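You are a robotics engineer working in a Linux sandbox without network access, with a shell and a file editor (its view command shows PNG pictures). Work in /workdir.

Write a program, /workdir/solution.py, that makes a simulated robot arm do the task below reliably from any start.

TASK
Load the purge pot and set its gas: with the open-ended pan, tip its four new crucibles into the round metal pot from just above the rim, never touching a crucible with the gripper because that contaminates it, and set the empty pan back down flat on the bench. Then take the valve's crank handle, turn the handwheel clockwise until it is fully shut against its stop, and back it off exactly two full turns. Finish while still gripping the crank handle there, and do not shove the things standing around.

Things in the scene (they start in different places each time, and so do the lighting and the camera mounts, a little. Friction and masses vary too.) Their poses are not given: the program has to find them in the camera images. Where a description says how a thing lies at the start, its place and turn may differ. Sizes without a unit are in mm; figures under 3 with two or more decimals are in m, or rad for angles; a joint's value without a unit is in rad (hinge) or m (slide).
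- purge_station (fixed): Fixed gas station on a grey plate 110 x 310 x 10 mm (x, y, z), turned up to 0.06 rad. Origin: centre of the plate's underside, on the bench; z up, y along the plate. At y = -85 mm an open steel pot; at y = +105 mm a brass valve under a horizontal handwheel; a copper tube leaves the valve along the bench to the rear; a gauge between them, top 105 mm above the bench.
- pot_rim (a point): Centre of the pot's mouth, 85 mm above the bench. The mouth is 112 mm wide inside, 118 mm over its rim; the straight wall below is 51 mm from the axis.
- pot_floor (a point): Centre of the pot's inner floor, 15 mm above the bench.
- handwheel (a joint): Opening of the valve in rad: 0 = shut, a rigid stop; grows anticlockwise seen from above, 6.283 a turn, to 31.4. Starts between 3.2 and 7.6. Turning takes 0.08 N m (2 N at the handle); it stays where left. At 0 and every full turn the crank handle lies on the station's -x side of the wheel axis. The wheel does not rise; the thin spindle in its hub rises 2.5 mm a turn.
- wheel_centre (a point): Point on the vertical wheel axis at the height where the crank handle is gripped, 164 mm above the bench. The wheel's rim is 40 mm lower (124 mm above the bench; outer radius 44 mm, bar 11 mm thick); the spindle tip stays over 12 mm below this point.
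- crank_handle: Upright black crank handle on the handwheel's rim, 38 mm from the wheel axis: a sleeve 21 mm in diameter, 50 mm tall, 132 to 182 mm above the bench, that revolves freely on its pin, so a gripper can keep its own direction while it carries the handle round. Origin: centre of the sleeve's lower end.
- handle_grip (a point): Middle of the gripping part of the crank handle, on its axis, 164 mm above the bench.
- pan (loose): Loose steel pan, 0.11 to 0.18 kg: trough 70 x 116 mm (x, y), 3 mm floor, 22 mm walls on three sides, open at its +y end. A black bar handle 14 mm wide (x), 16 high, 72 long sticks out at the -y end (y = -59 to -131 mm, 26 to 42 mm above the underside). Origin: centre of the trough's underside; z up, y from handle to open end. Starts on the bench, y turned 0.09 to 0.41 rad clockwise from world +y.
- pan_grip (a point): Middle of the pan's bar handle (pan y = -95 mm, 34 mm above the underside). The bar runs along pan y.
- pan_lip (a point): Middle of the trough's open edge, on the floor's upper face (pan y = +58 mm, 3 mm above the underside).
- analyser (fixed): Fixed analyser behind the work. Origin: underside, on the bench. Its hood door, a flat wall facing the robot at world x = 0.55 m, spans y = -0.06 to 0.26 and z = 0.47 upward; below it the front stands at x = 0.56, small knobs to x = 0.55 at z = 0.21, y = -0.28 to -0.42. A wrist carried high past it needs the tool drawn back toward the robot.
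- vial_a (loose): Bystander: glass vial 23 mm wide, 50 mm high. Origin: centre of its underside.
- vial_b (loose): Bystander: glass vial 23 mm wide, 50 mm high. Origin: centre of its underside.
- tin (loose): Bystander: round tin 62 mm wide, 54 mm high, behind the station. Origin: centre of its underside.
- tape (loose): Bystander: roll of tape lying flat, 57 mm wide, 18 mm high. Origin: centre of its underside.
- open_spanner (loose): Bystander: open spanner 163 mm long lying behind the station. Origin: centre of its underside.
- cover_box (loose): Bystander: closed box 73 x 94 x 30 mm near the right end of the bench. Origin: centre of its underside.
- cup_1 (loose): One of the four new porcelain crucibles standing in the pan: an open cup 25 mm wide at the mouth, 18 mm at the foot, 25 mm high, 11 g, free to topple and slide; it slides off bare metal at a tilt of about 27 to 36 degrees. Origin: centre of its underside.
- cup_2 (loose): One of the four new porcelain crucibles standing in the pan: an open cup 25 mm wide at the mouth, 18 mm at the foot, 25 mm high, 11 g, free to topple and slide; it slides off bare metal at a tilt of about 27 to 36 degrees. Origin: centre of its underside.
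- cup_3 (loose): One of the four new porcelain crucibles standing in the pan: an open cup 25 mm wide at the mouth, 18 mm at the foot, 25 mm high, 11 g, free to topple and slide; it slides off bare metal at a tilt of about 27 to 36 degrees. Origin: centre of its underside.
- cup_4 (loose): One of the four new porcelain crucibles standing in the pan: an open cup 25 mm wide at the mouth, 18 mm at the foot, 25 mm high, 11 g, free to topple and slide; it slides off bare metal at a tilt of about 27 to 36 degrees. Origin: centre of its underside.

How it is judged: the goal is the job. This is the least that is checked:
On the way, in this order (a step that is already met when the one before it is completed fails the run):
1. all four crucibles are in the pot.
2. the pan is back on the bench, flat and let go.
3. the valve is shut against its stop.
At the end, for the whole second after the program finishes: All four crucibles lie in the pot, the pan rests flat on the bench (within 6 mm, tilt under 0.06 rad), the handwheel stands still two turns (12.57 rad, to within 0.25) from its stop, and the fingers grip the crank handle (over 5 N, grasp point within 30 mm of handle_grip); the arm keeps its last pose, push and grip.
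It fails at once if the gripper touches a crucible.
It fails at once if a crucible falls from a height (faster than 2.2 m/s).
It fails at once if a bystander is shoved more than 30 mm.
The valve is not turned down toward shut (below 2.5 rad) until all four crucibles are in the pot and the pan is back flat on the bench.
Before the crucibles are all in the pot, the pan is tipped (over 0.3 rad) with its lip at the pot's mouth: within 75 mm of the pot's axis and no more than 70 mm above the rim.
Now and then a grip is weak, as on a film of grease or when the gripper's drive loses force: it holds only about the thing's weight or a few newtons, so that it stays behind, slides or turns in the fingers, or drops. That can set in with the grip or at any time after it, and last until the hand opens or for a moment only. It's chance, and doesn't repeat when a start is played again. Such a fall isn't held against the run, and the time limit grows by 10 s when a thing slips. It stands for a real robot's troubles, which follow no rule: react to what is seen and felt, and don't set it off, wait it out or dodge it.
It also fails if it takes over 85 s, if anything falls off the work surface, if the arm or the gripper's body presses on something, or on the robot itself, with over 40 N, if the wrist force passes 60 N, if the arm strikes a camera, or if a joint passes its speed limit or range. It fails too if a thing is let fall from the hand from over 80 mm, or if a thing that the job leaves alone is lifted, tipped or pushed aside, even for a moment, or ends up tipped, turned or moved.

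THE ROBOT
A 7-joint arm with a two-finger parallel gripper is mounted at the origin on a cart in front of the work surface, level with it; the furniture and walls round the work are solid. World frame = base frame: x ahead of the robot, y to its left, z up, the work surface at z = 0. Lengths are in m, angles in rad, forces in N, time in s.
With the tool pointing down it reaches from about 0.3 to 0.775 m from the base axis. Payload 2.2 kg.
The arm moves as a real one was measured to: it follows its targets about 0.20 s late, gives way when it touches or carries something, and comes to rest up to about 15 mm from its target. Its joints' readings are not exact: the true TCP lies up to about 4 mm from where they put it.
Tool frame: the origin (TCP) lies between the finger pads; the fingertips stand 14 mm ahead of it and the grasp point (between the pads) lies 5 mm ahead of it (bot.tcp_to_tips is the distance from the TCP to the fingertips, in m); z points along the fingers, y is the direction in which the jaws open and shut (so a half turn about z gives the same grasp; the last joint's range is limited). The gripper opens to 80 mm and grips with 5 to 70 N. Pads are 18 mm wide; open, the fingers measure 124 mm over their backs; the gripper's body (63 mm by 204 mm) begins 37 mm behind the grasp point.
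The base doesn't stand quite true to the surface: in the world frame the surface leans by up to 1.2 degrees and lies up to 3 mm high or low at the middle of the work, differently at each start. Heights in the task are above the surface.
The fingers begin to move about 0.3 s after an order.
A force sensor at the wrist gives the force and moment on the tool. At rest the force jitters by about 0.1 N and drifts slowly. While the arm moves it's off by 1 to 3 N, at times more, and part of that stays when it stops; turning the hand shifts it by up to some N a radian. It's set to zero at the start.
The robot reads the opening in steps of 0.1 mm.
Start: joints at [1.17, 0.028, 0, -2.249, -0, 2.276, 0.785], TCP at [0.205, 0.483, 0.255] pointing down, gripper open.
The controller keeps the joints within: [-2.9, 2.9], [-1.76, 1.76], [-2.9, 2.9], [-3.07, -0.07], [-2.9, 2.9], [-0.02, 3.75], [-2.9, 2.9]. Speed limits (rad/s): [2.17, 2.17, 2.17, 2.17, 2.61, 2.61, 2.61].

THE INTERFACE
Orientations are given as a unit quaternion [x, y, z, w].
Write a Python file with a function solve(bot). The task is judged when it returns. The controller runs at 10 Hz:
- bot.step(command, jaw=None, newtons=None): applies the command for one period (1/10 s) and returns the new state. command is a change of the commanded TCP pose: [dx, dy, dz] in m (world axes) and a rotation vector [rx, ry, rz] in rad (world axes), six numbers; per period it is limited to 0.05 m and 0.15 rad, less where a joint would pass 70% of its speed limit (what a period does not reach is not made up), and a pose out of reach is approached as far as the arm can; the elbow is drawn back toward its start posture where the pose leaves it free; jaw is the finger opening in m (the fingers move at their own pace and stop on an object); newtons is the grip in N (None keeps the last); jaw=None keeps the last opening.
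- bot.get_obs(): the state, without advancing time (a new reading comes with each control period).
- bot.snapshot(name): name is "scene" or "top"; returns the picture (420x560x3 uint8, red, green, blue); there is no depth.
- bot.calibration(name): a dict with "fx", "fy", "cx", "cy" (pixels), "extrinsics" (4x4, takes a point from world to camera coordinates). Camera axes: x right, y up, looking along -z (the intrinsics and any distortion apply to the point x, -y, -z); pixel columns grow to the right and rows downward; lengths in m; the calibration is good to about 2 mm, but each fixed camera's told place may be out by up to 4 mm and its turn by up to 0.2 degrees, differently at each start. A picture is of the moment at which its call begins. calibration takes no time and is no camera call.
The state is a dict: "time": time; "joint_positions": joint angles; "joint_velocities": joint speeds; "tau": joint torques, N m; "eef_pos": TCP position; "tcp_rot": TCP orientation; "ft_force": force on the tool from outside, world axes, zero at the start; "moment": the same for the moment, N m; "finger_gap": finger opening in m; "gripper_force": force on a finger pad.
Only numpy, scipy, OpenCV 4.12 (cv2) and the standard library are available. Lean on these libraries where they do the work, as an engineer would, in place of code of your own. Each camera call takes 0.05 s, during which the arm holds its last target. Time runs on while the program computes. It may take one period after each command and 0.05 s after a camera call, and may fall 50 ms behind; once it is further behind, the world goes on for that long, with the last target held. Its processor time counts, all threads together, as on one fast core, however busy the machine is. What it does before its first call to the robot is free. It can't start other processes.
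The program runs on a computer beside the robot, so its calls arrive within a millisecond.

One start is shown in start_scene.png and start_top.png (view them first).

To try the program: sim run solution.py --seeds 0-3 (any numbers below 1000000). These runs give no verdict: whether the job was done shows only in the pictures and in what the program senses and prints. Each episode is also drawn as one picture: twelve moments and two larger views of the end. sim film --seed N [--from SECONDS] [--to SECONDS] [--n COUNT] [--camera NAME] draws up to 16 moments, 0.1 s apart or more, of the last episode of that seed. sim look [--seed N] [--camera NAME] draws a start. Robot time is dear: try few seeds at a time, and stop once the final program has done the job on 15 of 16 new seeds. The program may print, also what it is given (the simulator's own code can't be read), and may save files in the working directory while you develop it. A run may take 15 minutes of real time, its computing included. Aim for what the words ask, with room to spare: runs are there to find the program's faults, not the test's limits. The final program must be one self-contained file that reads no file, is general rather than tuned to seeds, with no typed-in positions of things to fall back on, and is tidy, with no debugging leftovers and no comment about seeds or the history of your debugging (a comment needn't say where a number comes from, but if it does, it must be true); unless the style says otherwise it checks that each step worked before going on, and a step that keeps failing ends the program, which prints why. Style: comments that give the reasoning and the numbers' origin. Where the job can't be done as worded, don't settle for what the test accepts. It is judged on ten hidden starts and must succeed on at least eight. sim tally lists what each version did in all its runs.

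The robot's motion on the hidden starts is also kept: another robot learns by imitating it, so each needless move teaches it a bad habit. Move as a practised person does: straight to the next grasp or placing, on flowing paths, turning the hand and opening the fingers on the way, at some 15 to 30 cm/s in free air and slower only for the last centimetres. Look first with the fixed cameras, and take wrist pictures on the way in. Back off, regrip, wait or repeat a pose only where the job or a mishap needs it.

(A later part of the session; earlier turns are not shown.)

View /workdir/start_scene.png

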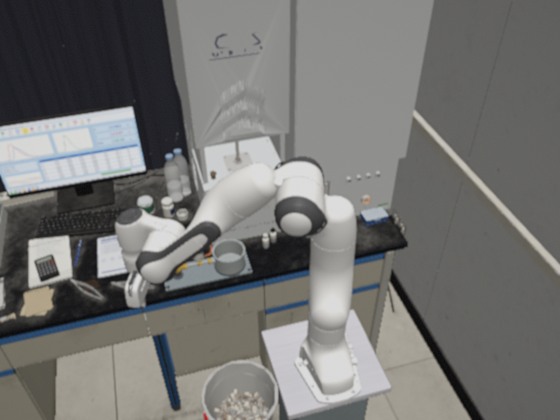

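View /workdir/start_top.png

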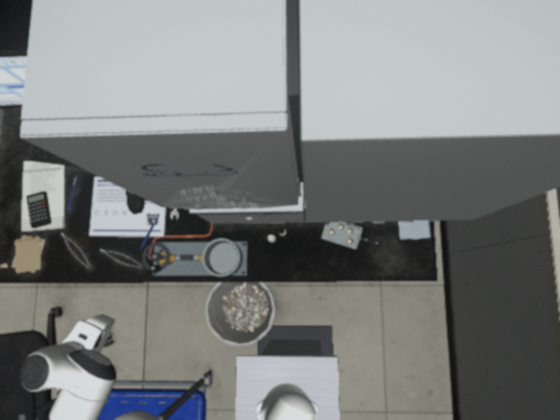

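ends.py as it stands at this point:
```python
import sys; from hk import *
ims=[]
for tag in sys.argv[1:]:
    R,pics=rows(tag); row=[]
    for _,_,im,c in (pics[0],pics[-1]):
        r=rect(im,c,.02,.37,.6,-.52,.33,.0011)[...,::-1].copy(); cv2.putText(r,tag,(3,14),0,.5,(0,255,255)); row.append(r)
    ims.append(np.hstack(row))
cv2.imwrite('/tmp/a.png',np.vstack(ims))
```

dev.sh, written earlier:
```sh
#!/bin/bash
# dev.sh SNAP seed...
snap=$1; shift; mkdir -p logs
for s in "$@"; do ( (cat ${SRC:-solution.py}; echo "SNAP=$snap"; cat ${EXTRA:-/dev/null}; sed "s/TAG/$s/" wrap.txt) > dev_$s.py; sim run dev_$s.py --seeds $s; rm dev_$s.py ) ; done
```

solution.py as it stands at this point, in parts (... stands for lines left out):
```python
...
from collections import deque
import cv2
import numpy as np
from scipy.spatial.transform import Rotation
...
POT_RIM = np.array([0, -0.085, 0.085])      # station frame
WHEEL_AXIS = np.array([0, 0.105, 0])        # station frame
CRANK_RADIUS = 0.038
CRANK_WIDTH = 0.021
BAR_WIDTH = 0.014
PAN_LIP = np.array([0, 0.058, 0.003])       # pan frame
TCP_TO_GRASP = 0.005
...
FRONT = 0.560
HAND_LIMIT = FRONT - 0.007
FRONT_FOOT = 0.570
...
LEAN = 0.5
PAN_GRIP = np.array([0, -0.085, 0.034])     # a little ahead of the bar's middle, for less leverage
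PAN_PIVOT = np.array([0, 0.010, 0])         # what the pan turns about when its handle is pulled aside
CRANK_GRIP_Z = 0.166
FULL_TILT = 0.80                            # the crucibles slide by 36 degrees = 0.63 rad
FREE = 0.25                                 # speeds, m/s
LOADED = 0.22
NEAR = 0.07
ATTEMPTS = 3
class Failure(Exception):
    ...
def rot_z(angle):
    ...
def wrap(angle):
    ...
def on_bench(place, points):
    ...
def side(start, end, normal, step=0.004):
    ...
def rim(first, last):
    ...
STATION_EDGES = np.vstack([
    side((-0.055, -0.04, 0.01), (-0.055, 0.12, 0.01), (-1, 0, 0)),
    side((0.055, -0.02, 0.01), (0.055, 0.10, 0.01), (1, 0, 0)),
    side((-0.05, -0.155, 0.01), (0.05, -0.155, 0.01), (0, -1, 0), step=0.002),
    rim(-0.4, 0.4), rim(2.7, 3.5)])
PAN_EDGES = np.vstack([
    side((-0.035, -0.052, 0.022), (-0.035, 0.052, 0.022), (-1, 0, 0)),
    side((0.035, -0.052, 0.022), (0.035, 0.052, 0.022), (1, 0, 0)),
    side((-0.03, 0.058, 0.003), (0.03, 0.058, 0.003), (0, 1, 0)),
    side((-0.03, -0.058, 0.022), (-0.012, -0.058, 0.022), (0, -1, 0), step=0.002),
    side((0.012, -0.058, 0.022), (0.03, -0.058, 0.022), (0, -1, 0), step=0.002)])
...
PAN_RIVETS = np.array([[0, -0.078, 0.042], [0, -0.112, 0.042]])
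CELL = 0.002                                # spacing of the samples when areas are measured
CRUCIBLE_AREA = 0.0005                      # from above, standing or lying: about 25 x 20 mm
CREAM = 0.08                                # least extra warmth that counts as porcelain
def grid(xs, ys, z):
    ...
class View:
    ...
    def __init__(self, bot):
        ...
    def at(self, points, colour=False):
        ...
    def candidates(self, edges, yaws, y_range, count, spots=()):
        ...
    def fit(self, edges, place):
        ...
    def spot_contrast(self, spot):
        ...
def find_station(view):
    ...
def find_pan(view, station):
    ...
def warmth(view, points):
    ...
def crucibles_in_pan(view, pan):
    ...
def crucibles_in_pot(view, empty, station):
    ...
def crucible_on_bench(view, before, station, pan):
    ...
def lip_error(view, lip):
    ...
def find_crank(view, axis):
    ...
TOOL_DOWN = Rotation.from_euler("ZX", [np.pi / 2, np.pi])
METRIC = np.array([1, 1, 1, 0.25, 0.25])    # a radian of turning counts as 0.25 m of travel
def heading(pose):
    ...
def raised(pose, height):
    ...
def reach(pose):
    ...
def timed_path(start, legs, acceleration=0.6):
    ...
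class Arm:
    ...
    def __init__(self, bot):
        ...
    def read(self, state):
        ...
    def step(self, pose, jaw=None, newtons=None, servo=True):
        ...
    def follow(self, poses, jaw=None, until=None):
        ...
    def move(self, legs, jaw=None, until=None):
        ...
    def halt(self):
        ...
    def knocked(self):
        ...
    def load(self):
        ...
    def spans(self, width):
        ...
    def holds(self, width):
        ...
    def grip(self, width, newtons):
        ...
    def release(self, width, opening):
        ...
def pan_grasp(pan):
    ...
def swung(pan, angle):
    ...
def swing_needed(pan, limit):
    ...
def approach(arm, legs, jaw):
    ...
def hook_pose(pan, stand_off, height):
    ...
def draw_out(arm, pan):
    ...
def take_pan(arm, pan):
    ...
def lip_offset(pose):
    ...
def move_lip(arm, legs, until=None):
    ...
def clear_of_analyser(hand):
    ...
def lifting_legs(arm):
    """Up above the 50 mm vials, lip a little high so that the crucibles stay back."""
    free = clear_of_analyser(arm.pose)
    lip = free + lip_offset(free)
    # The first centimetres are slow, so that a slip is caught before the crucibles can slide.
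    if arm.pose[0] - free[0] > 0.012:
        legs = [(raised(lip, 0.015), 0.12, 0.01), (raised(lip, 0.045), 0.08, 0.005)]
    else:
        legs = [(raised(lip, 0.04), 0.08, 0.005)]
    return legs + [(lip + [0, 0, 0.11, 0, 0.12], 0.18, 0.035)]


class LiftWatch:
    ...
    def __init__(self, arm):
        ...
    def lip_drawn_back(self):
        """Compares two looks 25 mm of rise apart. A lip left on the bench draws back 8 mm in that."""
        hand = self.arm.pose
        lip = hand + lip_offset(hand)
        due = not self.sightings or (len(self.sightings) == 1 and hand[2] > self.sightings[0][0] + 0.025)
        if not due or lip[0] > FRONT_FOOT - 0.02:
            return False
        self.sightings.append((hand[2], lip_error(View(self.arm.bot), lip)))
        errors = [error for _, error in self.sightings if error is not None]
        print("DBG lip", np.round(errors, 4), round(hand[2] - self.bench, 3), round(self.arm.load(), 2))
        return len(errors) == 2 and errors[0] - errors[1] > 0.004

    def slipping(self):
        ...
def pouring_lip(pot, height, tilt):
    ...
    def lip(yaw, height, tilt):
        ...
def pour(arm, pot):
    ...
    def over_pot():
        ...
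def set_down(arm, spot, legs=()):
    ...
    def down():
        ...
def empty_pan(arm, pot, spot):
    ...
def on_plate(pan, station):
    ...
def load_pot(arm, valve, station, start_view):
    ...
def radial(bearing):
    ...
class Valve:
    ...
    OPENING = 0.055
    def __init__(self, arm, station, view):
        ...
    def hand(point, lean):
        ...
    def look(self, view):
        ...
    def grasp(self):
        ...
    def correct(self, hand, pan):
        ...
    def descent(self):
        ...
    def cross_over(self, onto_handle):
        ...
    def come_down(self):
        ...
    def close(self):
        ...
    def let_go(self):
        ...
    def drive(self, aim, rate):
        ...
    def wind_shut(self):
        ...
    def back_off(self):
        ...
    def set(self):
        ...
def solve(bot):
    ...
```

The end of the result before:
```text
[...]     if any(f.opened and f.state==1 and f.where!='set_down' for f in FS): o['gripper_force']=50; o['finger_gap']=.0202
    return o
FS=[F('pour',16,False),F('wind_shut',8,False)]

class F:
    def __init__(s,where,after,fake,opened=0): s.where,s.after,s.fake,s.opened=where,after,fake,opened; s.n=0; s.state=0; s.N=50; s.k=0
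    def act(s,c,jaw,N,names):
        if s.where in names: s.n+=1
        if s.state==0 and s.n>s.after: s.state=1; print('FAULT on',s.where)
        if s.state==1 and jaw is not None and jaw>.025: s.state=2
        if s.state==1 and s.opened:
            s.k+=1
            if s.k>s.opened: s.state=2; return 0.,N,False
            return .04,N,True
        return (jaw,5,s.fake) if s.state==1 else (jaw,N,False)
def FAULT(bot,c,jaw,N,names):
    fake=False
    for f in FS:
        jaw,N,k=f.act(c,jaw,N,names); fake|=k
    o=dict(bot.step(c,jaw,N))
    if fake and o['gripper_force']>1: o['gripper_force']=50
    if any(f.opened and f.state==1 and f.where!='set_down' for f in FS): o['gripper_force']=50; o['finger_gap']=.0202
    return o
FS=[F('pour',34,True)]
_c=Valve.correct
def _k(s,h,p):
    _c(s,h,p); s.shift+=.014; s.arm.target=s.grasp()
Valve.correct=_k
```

```bash
cd /workdir && python3 - <<'E'
s=open('solution.py').read()
s=s.replace("""        legs = [(raised(lip, 0.015), 0.12, 0.01), (raised(lip, 0.045), 0.08, 0.005)]
    else:
        legs = [(raised(lip, 0.04), 0.08, 0.005)]
""","""        legs = [(raised(lip, 0.010), 0.12, 0.008), (raised(lip, 0.04), 0.06, 0.003)]
    else:
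        legs = [(raised(lip, 0.035), 0.06, 0.003)]
""")
s=s.replace("two looks 25 mm of rise apart. A lip left on the bench draws back 8 mm in that.","two looks 14 mm of rise apart. A lip left on the bench draws back 4 mm in that.")
s=s.replace("self.sightings[0][0] + 0.025)","self.sightings[0][0] + 0.014)")
s=s.replace("errors[0] - errors[1] > 0.004","errors[0] - errors[1] > 0.002")
open('solution.py','w').write(s)
E
EXTRA=fA.txt ./dev.sh 0 2 27; cat show.py
```

```text
seed 2: ran (38.11 s, 0.16 s of it while the program computed)
  peaks (forces smoothed over 0.04 s; joint_speed as a share of its limit): {'wrist_N': 11.28, 'joint_speed': 0.57}
  printed:
    FAULT on grip
    DBG lip [0.0016] 0.0 -0.12
    DBG lip [ 0.0016 -0.0025] 0.018 0.25
    The pan is not firmly held.
    DBG lip [0.0063] 0.0 0.07
    DBG lip [0.0063 0.0056] 0.023 0.32
    DBG [ 0.454 -0.145 -0.007] 0.0 3.456 21.1417
    DBG shift -0.004218052079529865
    DBG stop 0.02982229333829345 10.14336771906604
    FAULT on back_off
    The crank handle is not firmly held; taking it again.
    DBG end -0.01011624397598787
    The pot is loaded and the valve stands two turns open.
seed 2 drawn, picture: /workdir/pics/film_65_2.png
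1 run
seed 27: ran (42.01 s, 0.16 s of it while the program computed)
  peaks (forces smoothed over 0.04 s; joint_speed as a share of its limit): {'wrist_N': 10.16, 'joint_speed': 0.54}
  printed:
    FAULT on grip
    DBG lip [0.0045] -0.001 0.04
    DBG lip [ 0.0045 -0.0004] 0.013 0.26
    The pan is not firmly held.
    DBG lip [0.0051] 0.0 0.17
    DBG lip [0.0051 0.0051] 0.022 0.28
    DBG [ 0.489 -0.182 -0.837] 0.0 4.271999999999999 24.7417
    DBG shift 0.0003685458706182672
    DBG stop -0.029693263259695346 8.919213312108997
    FAULT on back_off
    The crank handle is not firmly held; taking it again.
    DBG end -0.005417668176985302
    The pot is loaded and the valve stands two turns open.
seed 27 drawn, picture: /workdir/pics/film_66_27.png
1 run
import sys,pickle,numpy as np,solution as S
np.set_printoptions(precision=0,suppress=True,linewidth=220)
def rows(tag):
    log,pics=pickle.load(open(f'logs/{tag}.pkl','rb')); a=S.Arm.__new__(S.Arm); out=[]
    for i,(o,p,j,n) in enumerate(log):
        a.read(o); out.append(dict(t=o['time'],ref=p,pose=a.pose,err=a.pose-log[max(i-2,0)][1],F=a.force,M=a.moment,gap=a.gap,gf=o['gripper_force'],n=n,q=o['joint_positions']))
    return out,pics
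f=lambda v,k=1:' '.join('%4.0f'%(x*k) for x in v)
if __name__=='__main__':
  R,_=rows(sys.argv[1]); t0,t1,st=float(sys.argv[2]),float(sys.argv[3]),int(sys.argv[4])
  for r in R[::st]:
    if t0<=r['t']<=t1: print('%5.2f'%r['t'],f(r['pose'],1e3),'|e',f(r['err'],1e3),'|F',f(r['F'],10),'|M',f(S.rot_z(r['pose'][3]).T@r['M'],100),'| %.1f %.0f q4 %.2f'%(r['gap']*1e3,r['gf'],r['q'][3]),r['n'][:24])
```

View /workdir/pics/film_65_2.png

```bash
cd /workdir && python3 show.py 2 4.5 10 1; python3 ends.py 2 27
```

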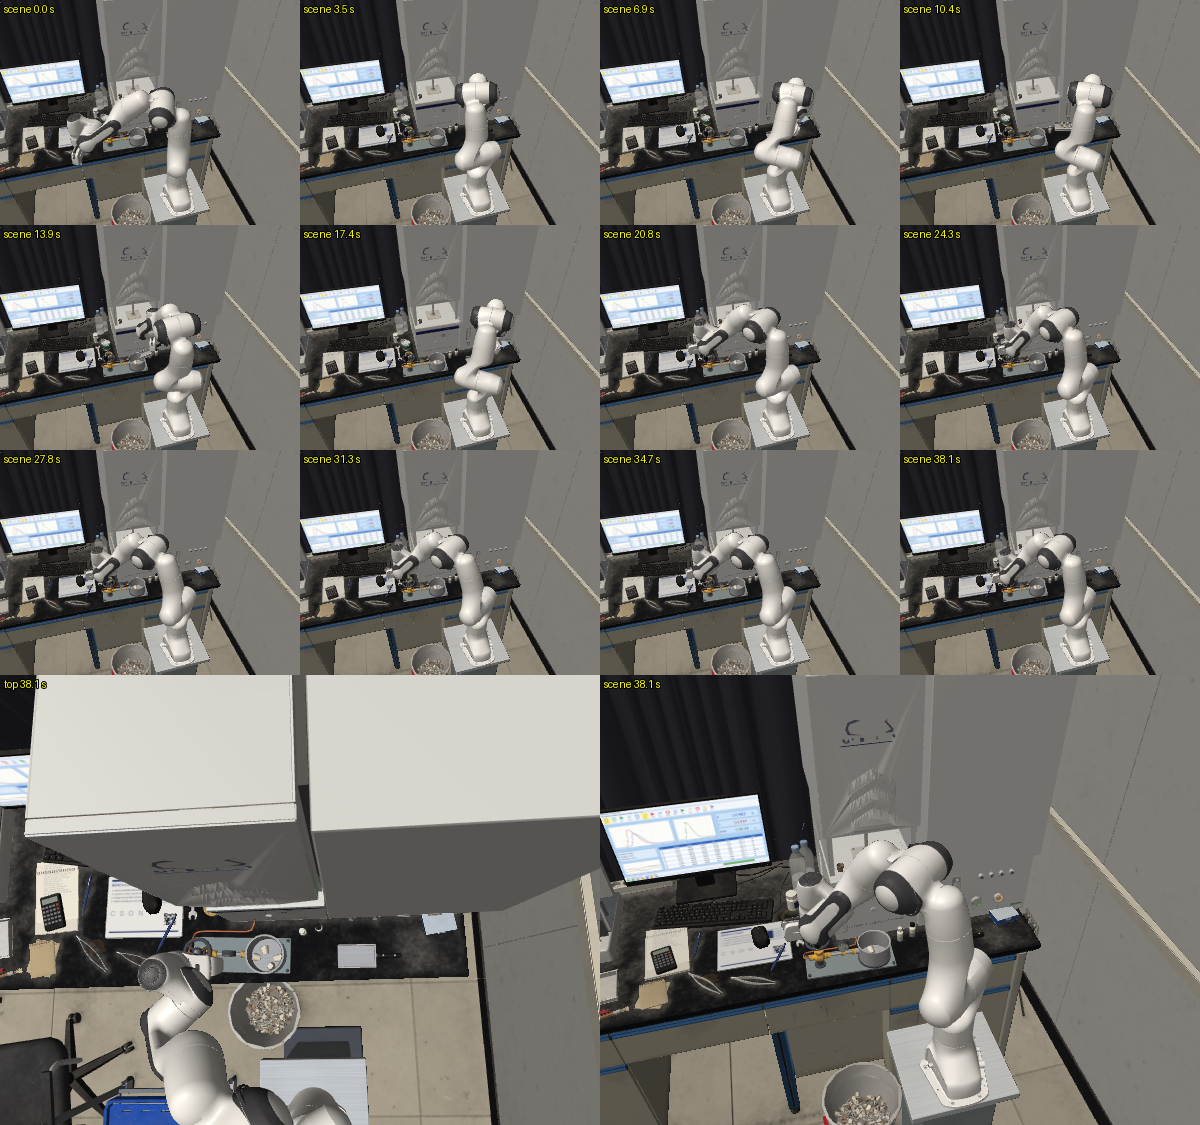

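```text
 4.54  450 -233   37  -27  510 |e    3    3   -0    2   10 |F   -5   -1    2 |M   -4    3   -0 | 49.9 0 q4 -2.10 take_pan<load_pot
 4.64  450 -234   34  -30  510 |e    3    2    0   -1   10 |F    2   -3    3 |M   -3    4   -1 | 49.9 0 q4 -2.10 take_pan<load_pot
 4.74  451 -234   33  -32  512 |e    4    1   -1   -4   12 |F    4   -2    4 |M   -2    3    1 | 49.9 0 q4 -2.10 take_pan<load_pot
 4.84  452 -235   32  -34  514 |e    5    1   -2   -5   14 |F    3    4    0 |M   -2    2   -0 | 43.8 0 q4 -2.10 take_pan<load_pot
 4.94  452 -235   32  -29  515 |e    5    0   -2   -1   15 |F    1   -2    1 |M   -3    3   -0 | 34.2 0 q4 -2.10 take_pan<load_pot
 5.04  451 -235   31  -21  513 |e    4   -0   -3    7   13 |F   -6    1   -1 |M   -0    7    2 | 25.9 0 q4 -2.10 take_pan<load_pot
 5.14  451 -236   30  -12  511 |e    4   -1   -4   16   11 |F   -3   -3    2 |M    1    7    3 | 21.7 0 q4 -2.10 take_pan<load_pot
 5.24  450 -236   30   -9  510 |e    3   -1   -4   19   10 |F   -3    0    2 |M    2    8    2 | 19.3 0 q4 -2.10 grip<take_pan<load_pot
 5.34  450 -236   29  -11  508 |e    3   -1   -5   17    8 |F   -4   -1    4 |M   -0    9    3 | 17.3 0 q4 -2.10 grip<take_pan<load_pot
 5.44  450 -236   29  -12  508 |e    3   -1   -5   16    8 |F  -11   -2   25 |M   14   19   11 | 15.4 50 q4 -2.10 grip<take_pan<load_pot
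 5.54  450 -236   29  -12  509 |e    4   -1   -5   16    9 |F   -8    0   12 |M   10   10    4 | 14.2 50 q4 -2.10 grip<take_pan<load_pot
 5.64  451 -236   29  -12  511 |e    4   -1   -5   16   11 |F   -8    3   13 |M   12   16    9 | 14.2 50 q4 -2.10 grip<take_pan<load_pot
 5.79  451 -237   29  -12  512 |e    4   -1   -5   16   12 |F   -4    3    5 |M    5    9    4 | 14.2 50 q4 -2.10 move_lip<pour<empty_pan
 5.89  451 -237   29  -14  510 |e    4   -2   -5   14   10 |F   -1   -3   -8 |M  -13    5    2 | 14.2 50 q4 -2.10 move_lip<pour<empty_pan
 5.99  451 -237   31  -16  508 |e    4   -2   -6   11    7 |F   -1    1  -17 |M  -20    6    1 | 14.0 50 q4 -2.10 move_lip<pour<empty_pan
 6.09  451 -238   35  -16  504 |e    5   -2   -7    8    1 |F   -4   -1  -18 |M  -24    4   -1 | 14.0 50 q4 -2.10 move_lip<pour<empty_pan
 6.19  450 -239   40  -15  500 |e    5   -3   -7    5   -5 |F   -1   -1  -18 |M  -23    4   -0 | 14.0 50 q4 -2.11 move_lip<pour<empty_pan
 6.29  450 -239   47  -13  496 |e    5   -3   -6    4  -11 |F    6   -5  -18 |M  -25    3   -1 | 14.0 50 q4 -2.12 move_lip<pour<empty_pan
 6.44  448 -239   58  -10  498 |e    4   -3   -1    5  -11 |F    0    4   -5 |M  -13    8    2 | 14.0 50 q4 -2.13 move_lip<set_down<empty_
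 6.54  447 -239   60  -10  498 |e    4   -3   -5    3  -15 |F    4   -6   -5 |M  -16    5   -0 | 14.0 50 q4 -2.13 move_lip<set_down<empty_
 6.64  446 -238   56  -10  500 |e   -3    1   11    3    3 |F   -5   -8   -2 |M   -3    4   -2 | 14.0 50 q4 -2.13 move_lip<set_down<empty_
 6.74  445 -236   47  -12  500 |e   -4    4    7    1    1 |F   14   -2   -5 |M   -5    4   -2 | 14.0 50 q4 -2.13 move_lip<set_down<empty_
 6.84  444 -234   38  -14  500 |e   -6    5    2   -1   -0 |F    8   -1   -3 |M   -4    4   -0 | 14.0 50 q4 -2.13 move_lip<set_down<empty_
 6.94  444 -234   31  -15  502 |e   -5    5   -1   -3   -1 |F    2    2   -3 |M   -4    4    2 | 14.0 50 q4 -2.12 move_lip<set_down<empty_
 7.04  446 -236   28  -15  504 |e   -4    4   -1   -3   -0 |F   -7    4   28 |M   40   18   11 | 14.0 5 q4 -2.11 release<set_down<empty_p
 7.14  446 -236   28  -15  506 |e   -4    3    3   -2    0 |F   -0    0   -7 |M  -15    9    3 | 14.0 5 q4 -2.11 release<set_down<empty_p
 7.24  447 -236   28  -14  507 |e    2   -2   -3    2    5 |F   -6   -2   -2 |M  -13   10    2 | 14.0 5 q4 -2.11 release<set_down<empty_p
 7.34  447 -236   28  -13  507 |e    3   -2   -3    2    5 |F   -7    1   -1 |M   -1    3    0 | 20.1 0 q4 -2.11 release<set_down<empty_p
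 7.44  448 -235   28  -13  507 |e    3   -1   -3    3    5 |F   -1   -0    1 |M   -2    3    0 | 29.7 0 q4 -2.11 move<empty_pan<load_pot
 7.54  448 -235   29  -13  507 |e    3   -1   -3    3    5 |F   -2    1   -1 |M   -2    3   -1 | 38.1 0 q4 -2.11 move<empty_pan<load_pot
 7.64  447 -236   29  -12  507 |e    2   -1   -2    2    4 |F    0   -0    0 |M   -1    2   -1 | 39.8 0 q4 -2.11 move<empty_pan<load_pot
 7.74  447 -237   29  -12  508 |e   -2    2   -1    1   -1 |F   -0   -2   -3 |M   -3    5   -0 | 40.0 0 q4 -2.11 grip<empty_pan<load_pot
 7.84  446 -237   29  -13  508 |e   -3    2    0   -1   -2 |F   -5   -4   -5 |M   -3    4   -1 | 40.0 0 q4 -2.11 grip<empty_pan<load_pot
 7.94  446 -238   29  -13  509 |e   -3    2    0   -1   -2 |F   -2   -2   -3 |M   -3    4    0 | 40.0 0 q4 -2.11 grip<empty_pan<load_pot
 8.04  447 -238   30  -12  508 |e   -3    1    1    0   -3 |F    0    3    0 |M   -3    4    0 | 33.8 0 q4 -2.11 grip<empty_pan<load_pot
 8.14  448 -239   31  -11  507 |e   -1    1    2    1   -3 |F   -1   -0    3 |M   -2    3   -1 | 24.3 0 q4 -2.11 grip<empty_pan<load_pot
 8.24  449 -239   31  -11  507 |e   -1    1    2    1   -3 |F   -1    0   -3 |M   -4    2   -0 | 14.4 0 q4 -2.11 grip<empty_pan<load_pot
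 8.34  449 -239   31  -11  508 |e   -1    1    2    1   -3 |F   -1   -1    2 |M   -3    3   -1 | 13.6 70 q4 -2.11 grip<empty_pan<load_pot
 8.44  449 -239   31  -11  509 |e   -1    1    2    1   -2 |F    5   -3   -2 |M   -7   -4   -5 | 13.6 70 q4 -2.11 grip<empty_pan<load_pot
 8.59  449 -239   31  -12  510 |e   -1    1    2    1   -1 |F    5   -2   -5 |M  -11   -6   -5 | 13.6 70 q4 -2.11 move_lip<pour<empty_pan
 8.69  449 -239   31  -11  510 |e   -1    1    2    1   -1 |F    1   -2  -14 |M  -19    0   -2 | 13.6 70 q4 -2.11 move_lip<pour<empty_pan
 8.79  449 -239   31  -12  510 |e   -1    0   -0    0   -1 |F    2   -2  -15 |M  -24    3   -1 | 13.6 70 q4 -2.11 move_lip<pour<empty_pan
 8.89  449 -239   32  -12  509 |e    0   -0   -6   -0   -1 |F    1   -0  -18 |M  -29    4   -0 | 13.6 70 q4 -2.10 move_lip<pour<empty_pan
 8.99  449 -240   33  -13  508 |e    2   -1  -10   -1   -2 |F   -7    1  -18 |M  -28    6    1 | 13.6 70 q4 -2.10 move_lip<pour<empty_pan
 9.09  451 -242   37  -12  503 |e    5   -3  -12   -0   -6 |F   -2   -5  -23 |M  -33    3   -1 | 13.6 70 q4 -2.10 move_lip<pour<empty_pan
 9.19  452 -243   45  -11  502 |e    7   -5  -10    1   -7 |F    8    1  -29 |M  -32    1   -3 | 13.6 70 q4 -2.10 move_lip<pour<empty_pan
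 9.29  453 -244   55  -10  506 |e    9   -5   -6    2   -3 |F    6   -4  -17 |M  -32   -0   -3 | 13.6 70 q4 -2.11 move_lip<pour<empty_pan
 9.44  450 -243   70   -9  521 |e    8   -4    3    2    9 |F   11   -2  -12 |M  -28    2   -3 | 13.6 70 q4 -2.11 move_lip<pour<empty_pan
 9.54  448 -242   79   -8  535 |e    5   -3    3    3    6 |F    5   -4  -25 |M  -28    4   -2 | 13.6 70 q4 -2.12 move_lip<pour<empty_pan
 9.64  445 -242   88   -8  552 |e    2   -2    0    3   -1 |F   10  -14  -19 |M  -30    4   -0 | 13.6 70 q4 -2.12 move_lip<pour<empty_pan
 9.74  442 -241   97  -10  570 |e   -0   -1   -3    1  -10 |F    6   -6  -25 |M  -30    6    2 | 13.6 70 q4 -2.12 move_lip<pour<empty_pan
 9.84  441 -240  106  -15  583 |e   -2   -2   -6    1  -18 |F    1   -9  -18 |M  -32    4   -0 | 13.6 70 q4 -2.12 move_lip<pour<empty_pan
 9.94  440 -236  115  -27  592 |e   -1   -4   -5    3  -21 |F   -2  -20  -21 |M  -37    6    2 | 13.6 70 q4 -2.13 move_lip<pour<empty_pan
```

View /tmp/a.png

```bash
cd /workdir && python3 show.py 2 25 33 2; cat ends.py
```

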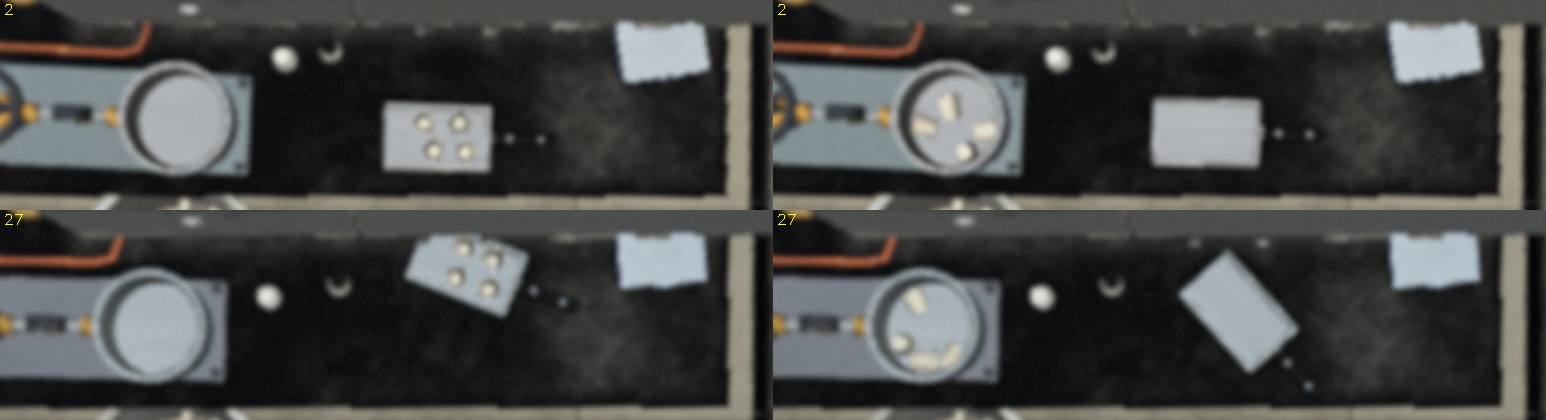

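```text
25.16  437  318  163 -1570  160 |e   -4  -15    0    1   10 |F  -13  -68    5 |M  -31 -144  -19 | 20.2 50 q4 -2.34 drive<wind_shut<set
25.36  437  318  163 -1572  157 |e   -5  -20    0   -1    7 |F  -10  -98    8 |M  -13 -196  -27 | 20.2 50 q4 -2.34 drive<wind_shut<set
25.56  437  318  163 -1575  155 |e   -3  -25   -0   -4    5 |F  -15 -100   17 |M  -24 -194  -29 | 20.2 50 q4 -2.34 drive<back_off<set
25.76  437  317  163 -1576  156 |e   -2    2   -1   -6    6 |F  -30   14   16 |M  -63   61    5 | 20.2 50 q4 -2.34 drive<back_off<set
25.96  437  312  163 -1580  160 |e   -1    9   -1   -9   10 |F  -27   27   21 |M  -54   76    8 | 20.2 50 q4 -2.35 drive<back_off<set
26.16  442  296  163 -1580  164 |e    3   11   -2   -9   14 |F  -26   25  -13 |M  -46   79    9 | 20.2 50 q4 -2.37 drive<back_off<set
26.36  457  281  163 -1581  166 |e   -6    7   -2  -10   16 |F  -25   18  -28 |M  -66   46    7 | 20.2 50 q4 -2.36 drive<back_off<set
26.56  474  277  163 -1582  170 |e  -13   -2   -1  -11   20 |F  -34  -13  -17 |M  -81  -12   -1 | 20.2 50 q4 -2.33 drive<back_off<set
26.76  492  281  163 -1583  170 |e  -14   -6    0  -12   20 |F  -21  -37  -13 |M  -59  -52   -8 | 20.2 50 q4 -2.26 drive<back_off<set
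26.96  507  294  163 -1579  173 |e  -12  -11    1   -8   23 |F  -21  -37  -15 |M  -45  -47   -8 | 20.2 50 q4 -2.19 drive<back_off<set
27.16  513  314  163 -1564  179 |e   -5  -13    1    7   29 |F   17  -34    2 |M   20  -61   -8 | 20.2 50 q4 -2.14 drive<back_off<set
27.36  505  336  163 -1563  179 |e   -2  -11    1    8   29 |F    1  -26    5 |M   18  -59  -11 | 20.2 50 q4 -2.12 drive<back_off<set
27.56  492  353  163 -1565  177 |e    5   -5    1    6   27 |F    5  -35   30 |M   29  -61  -11 | 40.0 2 q4 -2.12 drive<back_off<set
27.76  481  357  162 -1565  171 |e   16    2   -1    6   21 |F  -12    8   -1 |M  -10   11    2 | 40.0 0 q4 -2.14 move<let_go<set
27.96  490  350  165 -1580  180 |e   -3   -2   -1  -15    2 |F    2   -4  -12 |M   -0   -3   -2 | 40.0 0 q4 -2.13 move<let_go<set
28.16  498  353  183 -1582  196 |e    6    0   -6  -17   18 |F   -7  -11  -13 |M    6    5   -0 | 54.4 0 q4 -2.11 move<let_go<set
28.36  495  353  211 -1574  194 |e    7    1   -4   -8   17 |F    5   -8   13 |M    8    2    1 | 55.0 0 q4 -2.10 move<let_go<set
28.56  475  351  227 -1559  186 |e    9    5    3    7   13 |F   16   -1   11 |M   13    5    1 | 55.0 0 q4 -2.15 move<let_go<set
28.76  432  340  224 -1545  158 |e    8    5   -1   23   -6 |F    6    1   -9 |M    4    2    0 | 55.0 0 q4 -2.27 move<let_go<set
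28.96  385  327  223 -1553  143 |e    4    3   -2   17  -12 |F  -11   -3   -0 |M   -6    2    0 | 55.0 0 q4 -2.41 move<let_go<set
29.16  358  316  228 -1561  151 |e   -1   -2    2   10    0 |F  -10   -2    2 |M   -7    1   -1 | 55.0 0 q4 -2.51 let_go<set
29.41  351  311  230 -1566  155 |e   -5   -6    4    5    5 |F   -3    0   -4 |M    1    4   -0 | 55.0 0 q4 -2.54 move<come_down<let_go
29.61  352  312  230 -1568  157 |e   -7   -6    4    3    7 |F   -9   -6   -1 |M   -4    0   -1 | 55.0 0 q4 -2.54 move<come_down<let_go
29.81  368  317  233 -1583  162 |e  -12   -6    7  -12   12 |F  -17   -8   -6 |M   -8    1   -1 | 55.0 0 q4 -2.49 move<come_down<let_go
30.01  409  328  234 -1589  170 |e  -10   -5    8  -18   20 |F   -6  -12   -2 |M    3    5   -0 | 55.0 0 q4 -2.38 move<come_down<let_go
30.21  452  337  227 -1583  164 |e   -4   -4    2  -12   14 |F   -7    9    1 |M   10    2   -0 | 55.0 0 q4 -2.24 move<come_down<let_go
30.41  478  345  210 -1577  152 |e   -1   -1   -3   -6    2 |F    6    0   -4 |M   10    4    1 | 55.0 0 q4 -2.14 move<come_down<let_go
30.61  487  349  191 -1573  137 |e   -1    1   -4   -2  -13 |F   -2    1   -4 |M    2    3    0 | 55.0 0 q4 -2.10 move<come_down<let_go
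30.81  490  350  181 -1572  138 |e   -0    2   -2   -1  -12 |F   -0   -5    3 |M    2    3    1 | 55.0 0 q4 -2.10 move<come_down<let_go
31.01  494  349  171 -1572  144 |e    1    1    2   -1   -6 |F   -3   -8    2 |M    3    3   -1 | 55.0 0 q4 -2.10 grip<close<set
31.21  495  349  165 -1572  144 |e    1    1   -1   -1   -6 |F   -2   -6   -0 |M    2    2    0 | 55.0 0 q4 -2.10 grip<close<set
31.41  495  349  165 -1572  146 |e    2    1   -1   -1   -4 |F   -2   -2    1 |M    2    2    0 | 39.3 0 q4 -2.10 grip<close<set
31.61  497  347  165 -1573  147 |e    3   -1   -1   -3   -3 |F  -28  -25   25 |M  -53  -19  -12 | 20.2 50 q4 -2.10 grip<close<set
31.81  497  347  165 -1573  147 |e    3   -1   -1   -3   -3 |F  -11  -12   12 |M  -14  -14   -3 | 20.2 50 q4 -2.10 drive<back_off<set
32.01  497  347  165 -1573  147 |e    1   -2    2   -2   -3 |F   -4  -22   12 |M    3  -38   -6 | 20.2 50 q4 -2.10 drive<back_off<set
32.21  495  348  165 -1570  147 |e    8   -7    1    1   -3 |F  -13  -79   52 |M   -8 -160  -20 | 20.2 50 q4 -2.10 drive<back_off<set
32.41  485  352  165 -1559  142 |e   14  -12    1   12   -8 |F   11  -74   43 |M   42 -141  -18 | 20.2 50 q4 -2.12 drive<back_off<set
32.61  469  352  165 -1557  144 |e   20   -3   -1   13   -6 |F   33  -22   29 |M   86  -40   -4 | 20.2 50 q4 -2.17 drive<back_off<set
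32.81  450  342  164 -1555  146 |e   20    9   -3   16   -4 |F   11   32   14 |M   30   51    9 | 20.2 50 q4 -2.25 drive<back_off<set
import sys; from hk import *
ims=[]
for tag in sys.argv[1:]:
    R,pics=rows(tag); row=[]
    for _,_,im,c in (pics[0],pics[-1]):
        r=rect(im,c,.02,.37,.6,-.52,.33,.0011)[...,::-1].copy(); cv2.putText(r,tag,(3,14),0,.5,(0,255,255)); row.append(r)
    ims.append(np.hstack(row))
cv2.imwrite('/tmp/a.png',np.vstack(ims))
```

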